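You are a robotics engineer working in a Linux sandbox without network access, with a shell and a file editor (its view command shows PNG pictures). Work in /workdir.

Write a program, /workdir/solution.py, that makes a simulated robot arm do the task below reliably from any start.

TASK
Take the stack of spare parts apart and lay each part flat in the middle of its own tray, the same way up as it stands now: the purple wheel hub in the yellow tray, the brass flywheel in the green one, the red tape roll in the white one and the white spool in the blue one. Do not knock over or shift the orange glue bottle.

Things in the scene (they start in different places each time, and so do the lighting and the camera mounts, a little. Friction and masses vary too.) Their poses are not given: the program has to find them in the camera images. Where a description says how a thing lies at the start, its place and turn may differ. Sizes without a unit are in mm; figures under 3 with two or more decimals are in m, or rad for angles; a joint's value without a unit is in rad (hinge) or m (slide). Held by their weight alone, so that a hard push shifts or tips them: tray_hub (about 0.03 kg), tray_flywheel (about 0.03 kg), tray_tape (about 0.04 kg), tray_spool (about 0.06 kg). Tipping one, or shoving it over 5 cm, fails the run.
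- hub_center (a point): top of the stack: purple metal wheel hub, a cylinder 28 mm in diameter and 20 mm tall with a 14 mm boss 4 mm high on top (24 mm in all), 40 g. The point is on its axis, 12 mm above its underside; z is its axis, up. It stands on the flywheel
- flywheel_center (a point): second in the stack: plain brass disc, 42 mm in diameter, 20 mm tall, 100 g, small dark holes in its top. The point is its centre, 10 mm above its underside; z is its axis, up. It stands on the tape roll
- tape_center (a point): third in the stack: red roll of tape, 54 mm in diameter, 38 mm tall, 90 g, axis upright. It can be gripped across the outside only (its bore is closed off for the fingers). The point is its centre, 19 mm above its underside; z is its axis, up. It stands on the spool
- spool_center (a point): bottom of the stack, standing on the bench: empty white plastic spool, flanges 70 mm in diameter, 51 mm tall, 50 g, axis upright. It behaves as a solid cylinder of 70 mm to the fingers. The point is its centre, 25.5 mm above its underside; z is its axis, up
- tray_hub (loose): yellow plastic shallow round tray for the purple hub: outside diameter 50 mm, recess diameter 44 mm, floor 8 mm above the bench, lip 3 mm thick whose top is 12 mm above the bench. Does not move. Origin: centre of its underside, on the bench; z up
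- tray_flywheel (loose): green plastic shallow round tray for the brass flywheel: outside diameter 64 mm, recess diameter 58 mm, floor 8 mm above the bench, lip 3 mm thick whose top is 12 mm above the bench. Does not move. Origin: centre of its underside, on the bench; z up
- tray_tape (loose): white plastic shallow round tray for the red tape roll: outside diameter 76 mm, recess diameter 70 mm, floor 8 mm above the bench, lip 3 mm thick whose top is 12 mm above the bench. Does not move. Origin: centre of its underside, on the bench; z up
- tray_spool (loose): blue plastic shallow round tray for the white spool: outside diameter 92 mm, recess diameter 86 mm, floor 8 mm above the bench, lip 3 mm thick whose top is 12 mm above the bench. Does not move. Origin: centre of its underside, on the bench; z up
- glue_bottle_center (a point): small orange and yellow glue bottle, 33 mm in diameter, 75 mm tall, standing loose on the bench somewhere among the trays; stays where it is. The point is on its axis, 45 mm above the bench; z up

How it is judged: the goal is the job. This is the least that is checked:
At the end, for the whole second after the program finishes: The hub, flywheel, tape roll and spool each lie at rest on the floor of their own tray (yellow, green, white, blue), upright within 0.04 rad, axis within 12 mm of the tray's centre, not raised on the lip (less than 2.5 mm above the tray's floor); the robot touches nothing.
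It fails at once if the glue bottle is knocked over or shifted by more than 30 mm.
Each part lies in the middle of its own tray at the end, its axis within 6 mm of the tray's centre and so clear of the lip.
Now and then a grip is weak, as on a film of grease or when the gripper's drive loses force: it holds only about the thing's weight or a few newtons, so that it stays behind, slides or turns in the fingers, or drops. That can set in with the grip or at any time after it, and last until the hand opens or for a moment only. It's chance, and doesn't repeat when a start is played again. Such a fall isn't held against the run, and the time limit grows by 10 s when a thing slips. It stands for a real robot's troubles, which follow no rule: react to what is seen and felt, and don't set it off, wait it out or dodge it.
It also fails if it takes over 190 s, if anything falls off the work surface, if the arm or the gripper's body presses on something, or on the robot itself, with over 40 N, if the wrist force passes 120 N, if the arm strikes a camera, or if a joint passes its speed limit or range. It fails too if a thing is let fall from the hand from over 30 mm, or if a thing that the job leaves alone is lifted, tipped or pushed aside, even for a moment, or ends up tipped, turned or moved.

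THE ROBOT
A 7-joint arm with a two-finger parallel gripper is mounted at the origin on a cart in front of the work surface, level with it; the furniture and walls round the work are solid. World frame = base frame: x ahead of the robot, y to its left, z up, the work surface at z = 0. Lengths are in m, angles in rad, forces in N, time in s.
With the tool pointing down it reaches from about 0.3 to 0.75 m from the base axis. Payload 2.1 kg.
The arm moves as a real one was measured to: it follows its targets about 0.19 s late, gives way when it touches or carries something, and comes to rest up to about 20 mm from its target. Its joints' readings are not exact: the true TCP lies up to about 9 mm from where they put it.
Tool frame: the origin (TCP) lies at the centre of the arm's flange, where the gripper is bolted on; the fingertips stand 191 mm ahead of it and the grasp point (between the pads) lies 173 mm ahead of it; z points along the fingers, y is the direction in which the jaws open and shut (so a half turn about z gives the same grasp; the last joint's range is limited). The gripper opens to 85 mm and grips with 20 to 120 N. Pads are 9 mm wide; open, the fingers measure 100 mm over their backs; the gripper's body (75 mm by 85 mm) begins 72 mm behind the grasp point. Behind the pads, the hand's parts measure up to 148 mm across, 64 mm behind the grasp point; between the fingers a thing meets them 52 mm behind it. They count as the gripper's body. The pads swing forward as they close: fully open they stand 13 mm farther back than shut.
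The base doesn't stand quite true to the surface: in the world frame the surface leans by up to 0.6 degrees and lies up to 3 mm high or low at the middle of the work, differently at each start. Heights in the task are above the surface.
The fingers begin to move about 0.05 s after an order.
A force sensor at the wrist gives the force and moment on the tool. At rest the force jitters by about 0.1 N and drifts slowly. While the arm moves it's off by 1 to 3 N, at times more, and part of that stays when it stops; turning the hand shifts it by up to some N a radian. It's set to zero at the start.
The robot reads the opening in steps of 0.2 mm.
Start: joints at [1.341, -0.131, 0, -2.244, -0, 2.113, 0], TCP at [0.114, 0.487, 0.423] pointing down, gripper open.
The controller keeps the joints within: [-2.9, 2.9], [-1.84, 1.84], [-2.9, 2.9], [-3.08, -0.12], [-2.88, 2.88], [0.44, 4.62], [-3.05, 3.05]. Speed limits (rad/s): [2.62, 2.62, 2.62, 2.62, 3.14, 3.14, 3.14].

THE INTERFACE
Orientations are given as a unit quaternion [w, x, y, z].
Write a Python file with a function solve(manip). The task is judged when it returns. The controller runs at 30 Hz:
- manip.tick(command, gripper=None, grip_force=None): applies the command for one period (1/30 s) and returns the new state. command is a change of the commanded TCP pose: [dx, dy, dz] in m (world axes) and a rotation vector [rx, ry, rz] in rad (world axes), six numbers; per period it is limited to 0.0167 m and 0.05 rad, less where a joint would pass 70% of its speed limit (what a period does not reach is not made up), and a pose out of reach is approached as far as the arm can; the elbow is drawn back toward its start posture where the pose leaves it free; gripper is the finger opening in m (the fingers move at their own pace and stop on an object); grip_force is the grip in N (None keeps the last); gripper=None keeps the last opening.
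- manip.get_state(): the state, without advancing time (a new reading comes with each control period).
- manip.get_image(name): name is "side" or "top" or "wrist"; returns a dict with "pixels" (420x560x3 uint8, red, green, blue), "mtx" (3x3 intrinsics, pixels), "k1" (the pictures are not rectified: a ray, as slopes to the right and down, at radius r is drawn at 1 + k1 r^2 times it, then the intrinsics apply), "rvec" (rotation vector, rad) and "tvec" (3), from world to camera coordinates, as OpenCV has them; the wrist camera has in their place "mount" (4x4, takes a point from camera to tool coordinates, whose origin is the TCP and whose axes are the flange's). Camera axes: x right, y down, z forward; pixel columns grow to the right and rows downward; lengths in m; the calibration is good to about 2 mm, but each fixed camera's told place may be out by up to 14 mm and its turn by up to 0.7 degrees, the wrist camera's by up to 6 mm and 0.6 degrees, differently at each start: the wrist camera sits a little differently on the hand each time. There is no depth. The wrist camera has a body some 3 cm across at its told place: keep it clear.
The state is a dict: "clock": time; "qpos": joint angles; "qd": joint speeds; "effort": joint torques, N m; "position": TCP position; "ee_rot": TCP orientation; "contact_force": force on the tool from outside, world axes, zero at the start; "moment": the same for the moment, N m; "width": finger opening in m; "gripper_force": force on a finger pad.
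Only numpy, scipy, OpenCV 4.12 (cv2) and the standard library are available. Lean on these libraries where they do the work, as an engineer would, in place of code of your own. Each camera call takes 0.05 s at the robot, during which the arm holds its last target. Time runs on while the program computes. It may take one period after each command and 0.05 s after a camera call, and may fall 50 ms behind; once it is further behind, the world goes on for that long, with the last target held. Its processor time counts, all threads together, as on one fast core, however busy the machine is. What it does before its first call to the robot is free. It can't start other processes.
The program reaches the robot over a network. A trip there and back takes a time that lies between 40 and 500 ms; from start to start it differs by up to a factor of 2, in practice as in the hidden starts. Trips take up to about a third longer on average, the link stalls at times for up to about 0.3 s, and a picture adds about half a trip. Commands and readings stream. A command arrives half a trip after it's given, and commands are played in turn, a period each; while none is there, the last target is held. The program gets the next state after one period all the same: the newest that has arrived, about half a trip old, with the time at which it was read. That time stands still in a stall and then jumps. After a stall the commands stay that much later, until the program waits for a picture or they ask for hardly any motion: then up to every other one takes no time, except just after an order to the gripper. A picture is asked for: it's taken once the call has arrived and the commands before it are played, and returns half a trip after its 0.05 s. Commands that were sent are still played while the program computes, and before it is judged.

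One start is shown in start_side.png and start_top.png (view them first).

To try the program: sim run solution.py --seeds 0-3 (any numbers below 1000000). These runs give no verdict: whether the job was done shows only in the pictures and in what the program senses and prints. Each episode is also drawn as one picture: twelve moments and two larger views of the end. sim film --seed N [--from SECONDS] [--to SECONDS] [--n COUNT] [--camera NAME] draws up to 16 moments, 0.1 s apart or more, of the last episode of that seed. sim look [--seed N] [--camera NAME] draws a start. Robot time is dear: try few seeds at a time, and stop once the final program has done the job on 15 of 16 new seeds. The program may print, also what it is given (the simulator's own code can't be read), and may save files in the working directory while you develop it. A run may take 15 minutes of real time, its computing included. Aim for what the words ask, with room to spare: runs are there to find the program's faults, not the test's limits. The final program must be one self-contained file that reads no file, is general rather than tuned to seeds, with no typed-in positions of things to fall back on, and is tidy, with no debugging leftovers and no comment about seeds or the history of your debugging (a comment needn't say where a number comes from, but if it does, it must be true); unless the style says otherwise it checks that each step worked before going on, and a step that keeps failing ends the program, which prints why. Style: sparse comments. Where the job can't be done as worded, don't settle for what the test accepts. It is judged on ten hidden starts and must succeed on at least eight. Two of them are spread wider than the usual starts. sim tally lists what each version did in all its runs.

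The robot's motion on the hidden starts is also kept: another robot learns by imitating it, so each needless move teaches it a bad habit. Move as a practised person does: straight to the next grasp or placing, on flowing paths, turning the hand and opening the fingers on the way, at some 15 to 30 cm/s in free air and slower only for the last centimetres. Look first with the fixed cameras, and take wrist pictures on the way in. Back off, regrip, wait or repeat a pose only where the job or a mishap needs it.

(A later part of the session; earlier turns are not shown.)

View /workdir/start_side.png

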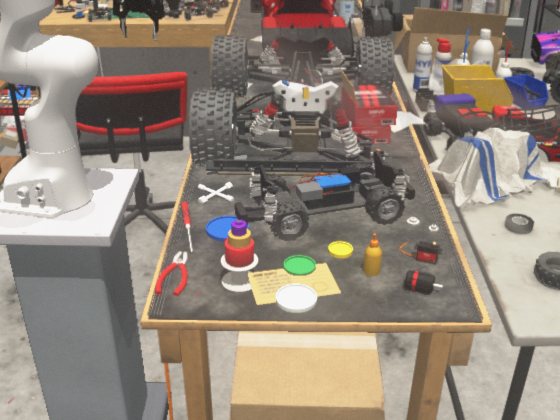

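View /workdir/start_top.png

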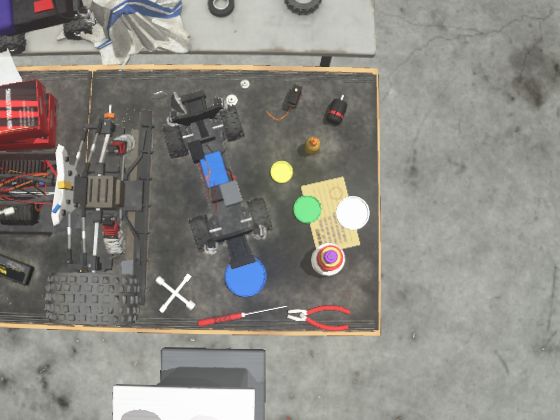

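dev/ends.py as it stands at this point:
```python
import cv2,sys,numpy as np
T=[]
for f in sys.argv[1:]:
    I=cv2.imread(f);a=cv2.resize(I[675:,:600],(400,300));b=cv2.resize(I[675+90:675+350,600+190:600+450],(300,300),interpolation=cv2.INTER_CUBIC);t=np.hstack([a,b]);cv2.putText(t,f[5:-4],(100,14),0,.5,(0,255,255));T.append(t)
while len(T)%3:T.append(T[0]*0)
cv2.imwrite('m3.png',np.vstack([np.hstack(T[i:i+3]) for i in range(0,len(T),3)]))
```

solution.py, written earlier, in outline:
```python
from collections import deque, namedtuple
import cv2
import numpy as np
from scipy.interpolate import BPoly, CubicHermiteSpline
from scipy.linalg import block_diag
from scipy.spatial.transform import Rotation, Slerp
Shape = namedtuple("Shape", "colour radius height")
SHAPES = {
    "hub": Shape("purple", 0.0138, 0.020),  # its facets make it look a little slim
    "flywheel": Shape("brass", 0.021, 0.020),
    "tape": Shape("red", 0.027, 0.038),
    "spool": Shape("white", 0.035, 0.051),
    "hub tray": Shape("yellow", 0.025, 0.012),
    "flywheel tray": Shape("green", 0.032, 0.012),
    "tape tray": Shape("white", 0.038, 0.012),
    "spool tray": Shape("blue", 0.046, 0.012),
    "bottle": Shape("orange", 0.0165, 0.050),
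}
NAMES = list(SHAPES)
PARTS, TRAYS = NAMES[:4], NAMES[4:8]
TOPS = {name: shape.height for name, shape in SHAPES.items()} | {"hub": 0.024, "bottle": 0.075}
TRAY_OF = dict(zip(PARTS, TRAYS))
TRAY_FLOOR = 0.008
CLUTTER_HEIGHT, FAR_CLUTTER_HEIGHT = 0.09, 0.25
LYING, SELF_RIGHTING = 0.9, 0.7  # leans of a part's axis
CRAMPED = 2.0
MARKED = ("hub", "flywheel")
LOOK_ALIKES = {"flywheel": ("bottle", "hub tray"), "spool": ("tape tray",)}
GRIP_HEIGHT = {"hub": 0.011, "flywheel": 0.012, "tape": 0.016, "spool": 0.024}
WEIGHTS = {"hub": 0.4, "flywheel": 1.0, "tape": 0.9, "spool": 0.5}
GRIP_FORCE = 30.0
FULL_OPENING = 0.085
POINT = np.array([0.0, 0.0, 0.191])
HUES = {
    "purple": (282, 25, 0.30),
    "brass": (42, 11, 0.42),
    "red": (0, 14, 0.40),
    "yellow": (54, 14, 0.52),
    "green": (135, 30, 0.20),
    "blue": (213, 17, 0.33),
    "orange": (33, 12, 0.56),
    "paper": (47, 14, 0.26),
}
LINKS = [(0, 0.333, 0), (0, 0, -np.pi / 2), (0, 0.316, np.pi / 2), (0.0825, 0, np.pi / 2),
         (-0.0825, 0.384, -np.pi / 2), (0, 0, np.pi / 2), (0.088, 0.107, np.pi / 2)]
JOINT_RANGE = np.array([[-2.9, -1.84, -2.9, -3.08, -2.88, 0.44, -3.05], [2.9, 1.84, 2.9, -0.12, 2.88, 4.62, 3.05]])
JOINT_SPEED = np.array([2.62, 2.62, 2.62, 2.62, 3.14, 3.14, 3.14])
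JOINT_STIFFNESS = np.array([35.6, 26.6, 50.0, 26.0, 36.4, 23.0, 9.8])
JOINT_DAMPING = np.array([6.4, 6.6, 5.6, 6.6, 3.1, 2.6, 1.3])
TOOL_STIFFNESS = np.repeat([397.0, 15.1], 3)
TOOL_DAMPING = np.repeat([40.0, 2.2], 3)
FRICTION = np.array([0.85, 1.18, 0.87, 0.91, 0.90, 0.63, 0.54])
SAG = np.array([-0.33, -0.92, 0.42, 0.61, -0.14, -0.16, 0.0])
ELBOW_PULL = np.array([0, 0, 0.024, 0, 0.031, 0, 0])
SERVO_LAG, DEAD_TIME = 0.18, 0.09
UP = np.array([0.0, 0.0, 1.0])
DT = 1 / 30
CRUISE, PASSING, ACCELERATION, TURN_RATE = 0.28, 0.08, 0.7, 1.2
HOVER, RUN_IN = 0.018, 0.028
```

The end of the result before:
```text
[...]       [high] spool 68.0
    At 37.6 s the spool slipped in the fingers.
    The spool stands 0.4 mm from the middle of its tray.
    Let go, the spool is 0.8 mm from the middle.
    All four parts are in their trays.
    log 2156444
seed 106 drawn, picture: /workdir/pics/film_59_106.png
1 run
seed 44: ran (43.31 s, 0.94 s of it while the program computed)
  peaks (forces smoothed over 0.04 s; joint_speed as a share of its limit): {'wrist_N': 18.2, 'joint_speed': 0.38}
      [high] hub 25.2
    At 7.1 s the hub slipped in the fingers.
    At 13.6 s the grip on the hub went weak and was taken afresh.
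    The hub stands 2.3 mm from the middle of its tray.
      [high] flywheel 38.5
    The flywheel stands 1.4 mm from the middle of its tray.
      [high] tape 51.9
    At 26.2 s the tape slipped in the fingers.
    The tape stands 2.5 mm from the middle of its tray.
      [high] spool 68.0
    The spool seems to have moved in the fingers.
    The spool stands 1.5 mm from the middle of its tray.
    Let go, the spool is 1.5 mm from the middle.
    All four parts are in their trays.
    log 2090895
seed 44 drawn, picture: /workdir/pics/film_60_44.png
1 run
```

```bash
cd /workdir; python3 dev/show.py 2156444 >/dev/null; python3 dev/ends.py pics/film_59_106.png pics/film_60_44.png pics/film_58_10[789].png pics/film_58_110.png
```

View /workdir/m2.png

View /workdir/m3.png

View /workdir/m.png

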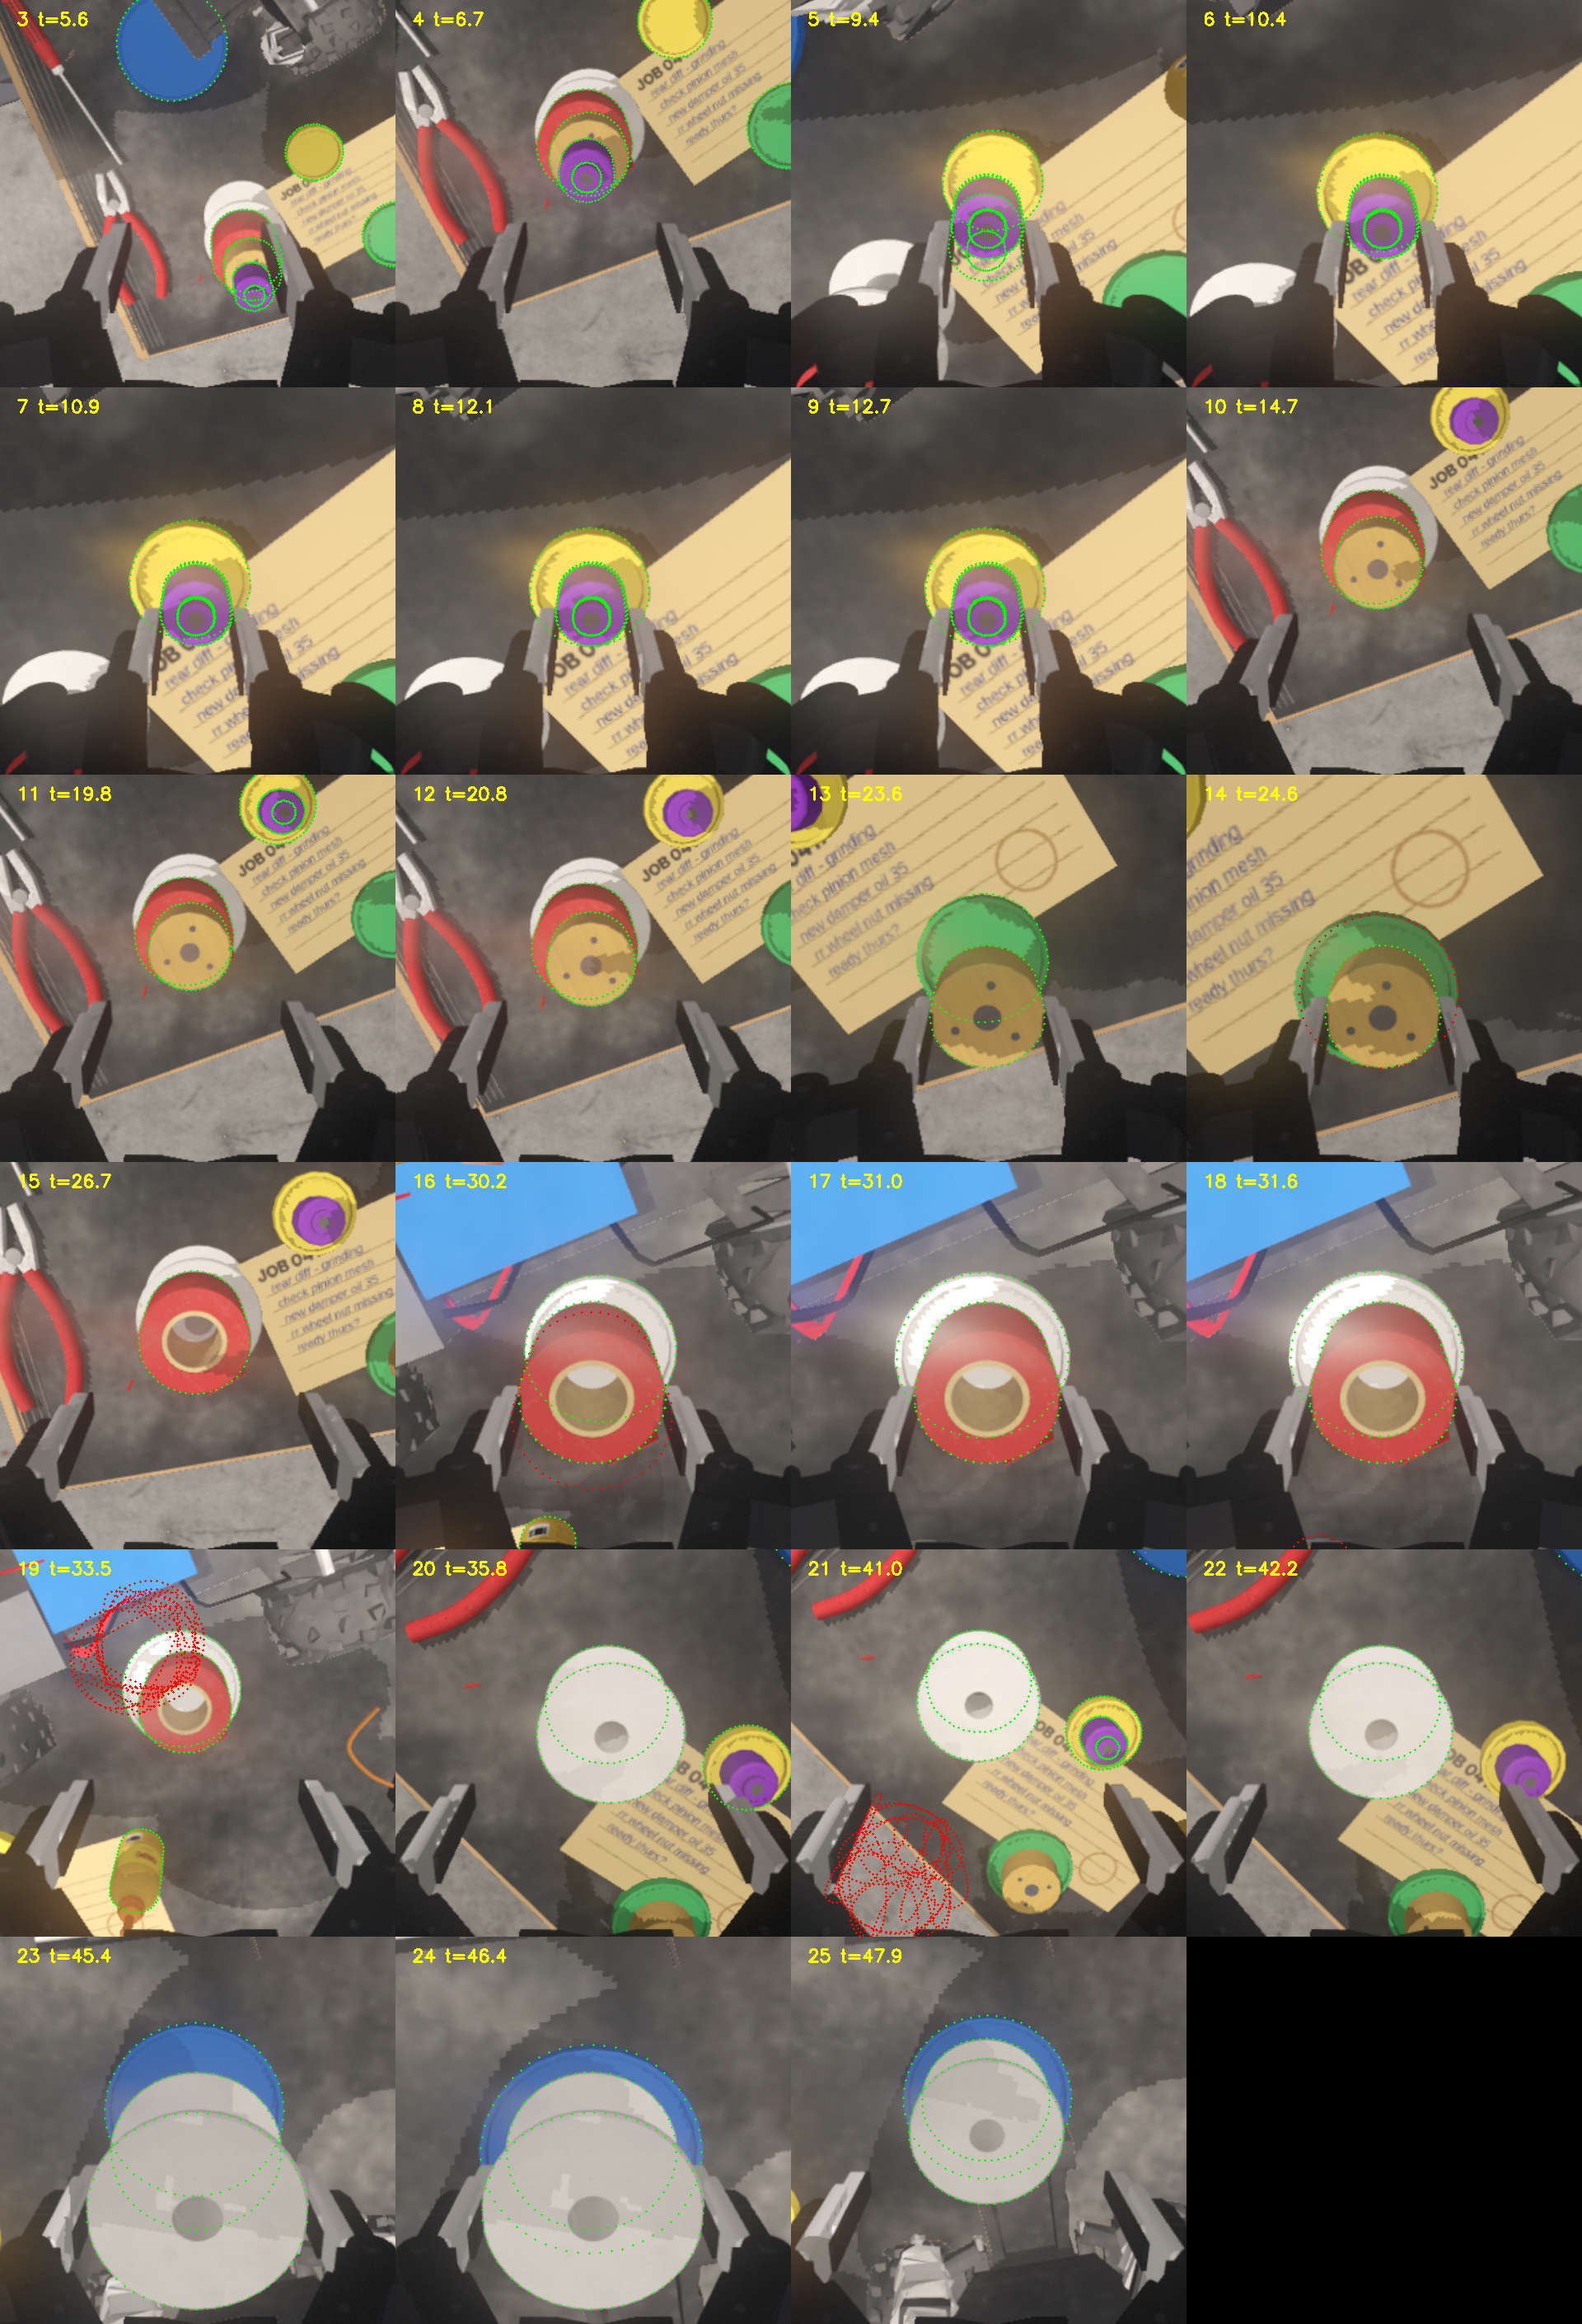

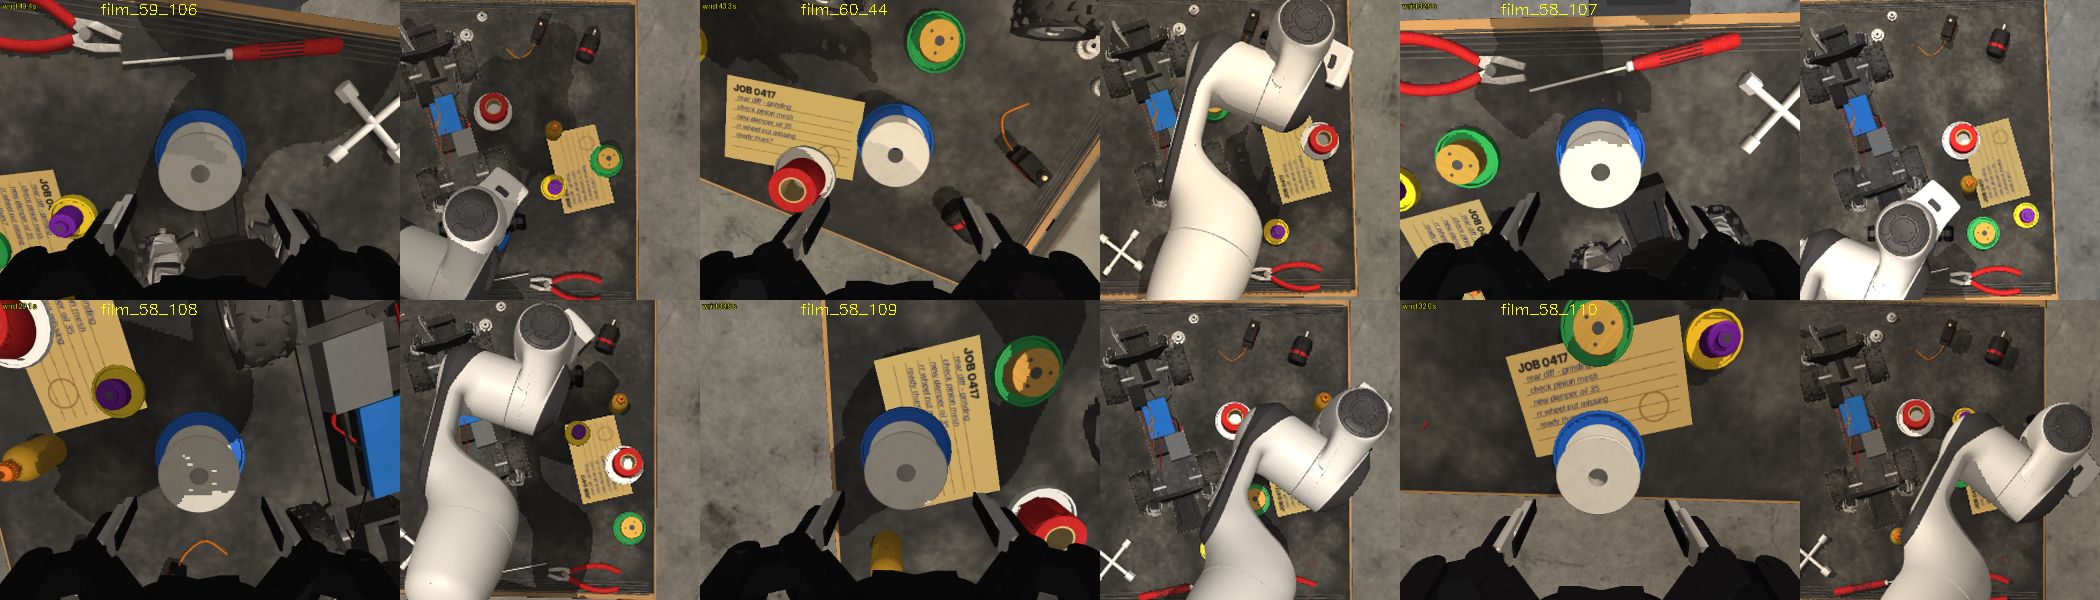

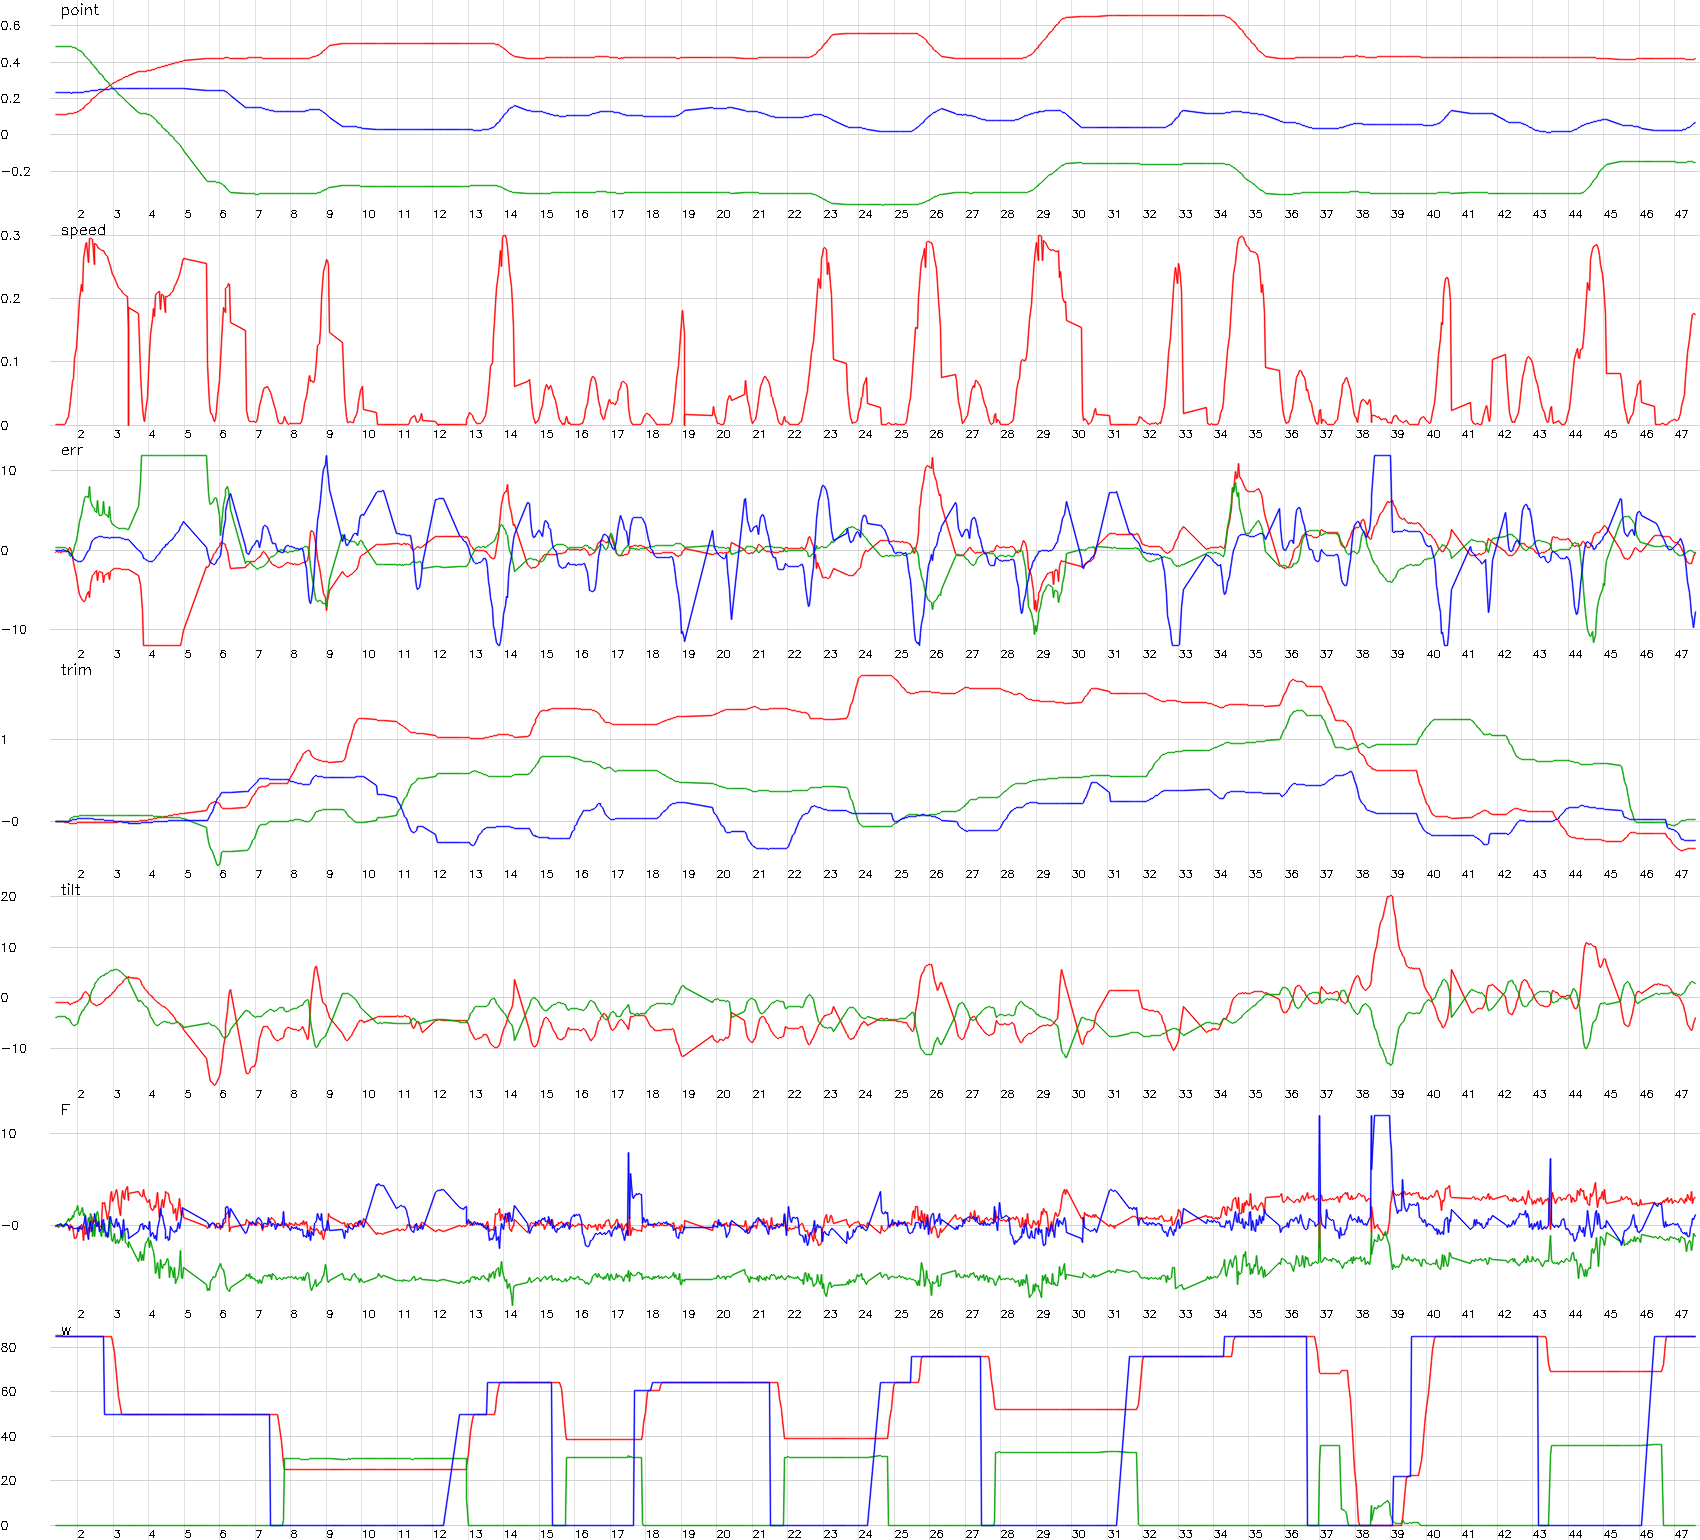

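```bash
cd /workdir; python3 - <<'E'
import pickle,numpy as np,glob
from solution import *
np.set_printoptions(precision=1,suppress=True,linewidth=190)
for k in (2156444,2090895,2134399,2095973,2074896,2167546):
    L=pickle.load(open(f'data/r_{k}.pkl','rb'));seen=set();out=[]
    for j,rv,tv,pieces,col,ar,kw,f in L['fits']:
        if 'pivot' in kw and ar[0]==0 and j not in seen and j>2: seen.add(j);out.append(f"{j}{col[0]}:{f[3]:.2f}/{np.linalg.norm(f[0])*1e3:.1f}")
    print(k,' '.join(out))
L=pickle.load(open('data/r_2156444.pkl','rb'))
for j,b,a,f,pt,blur in L['obs']:
    if 'hub' in f and 'hub tray' in f: print(j,(b[0]+f['hub'][0]-b[4]-f['hub tray'][0])*1e3,(a[0]-a[4])*1e3)
E
```

```text
2156444 5p:0.47/4.5 6p:0.46/0.8 7p:0.46/0.5 8p:0.47/0.4 9p:0.47/0.4 13b:0.83/0.9 14b:0.89/0.4 16r:0.21/1.2 17r:0.69/0.6 18r:0.67/0.0 23w:0.78/3.0 24w:0.85/0.2
2090895 7p:0.99/1.5 8p:0.92/0.9 10b:0.90/5.6 11b:0.91/0.8 12b:0.91/0.6 16r:0.78/1.8 17r:0.78/0.4 18r:0.79/0.1 20w:0.32/4.2 21w:0.84/0.0
2134399 5p:0.98/0.9 6p:0.98/0.2 8b:0.80/2.1 9b:0.88/0.6 11r:0.82/2.6 12r:0.86/0.6 13r:0.89/0.2 15w:0.80/3.3 16w:0.79/0.2
2095973 5p:0.98/1.4 6p:0.98/0.1 8b:0.83/0.6 9b:0.76/0.9 11r:0.76/1.3 12r:0.78/0.4 14w:0.76/1.8 15w:0.74/0.3
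2074896 5p:0.90/1.5 6p:0.93/0.1 8b:0.87/0.8 9b:0.90/0.6 11r:0.88/2.6 12r:0.91/0.5 14w:0.77/2.1 15w:0.80/0.3
2167546 5p:0.89/2.0 6p:0.91/0.7 8b:0.87/1.0 9b:0.84/0.3 11r:0.88/1.6 12r:0.88/0.1 13r:0.87/0.1 15w:0.79/3.5 16w:0.78/0.1
3 [-83.8 -44.3 108.8] [-83.4 -42.6 109. ]
4 [-83.4 -43.  109.3] [-83.4 -42.5 109.2]
11 [-1.  -2.5  9.1] [-1.2 -2.3 10.8]
21 [-1.7 -2.7  9.4] [-2.5 -2.7 11. ]
```

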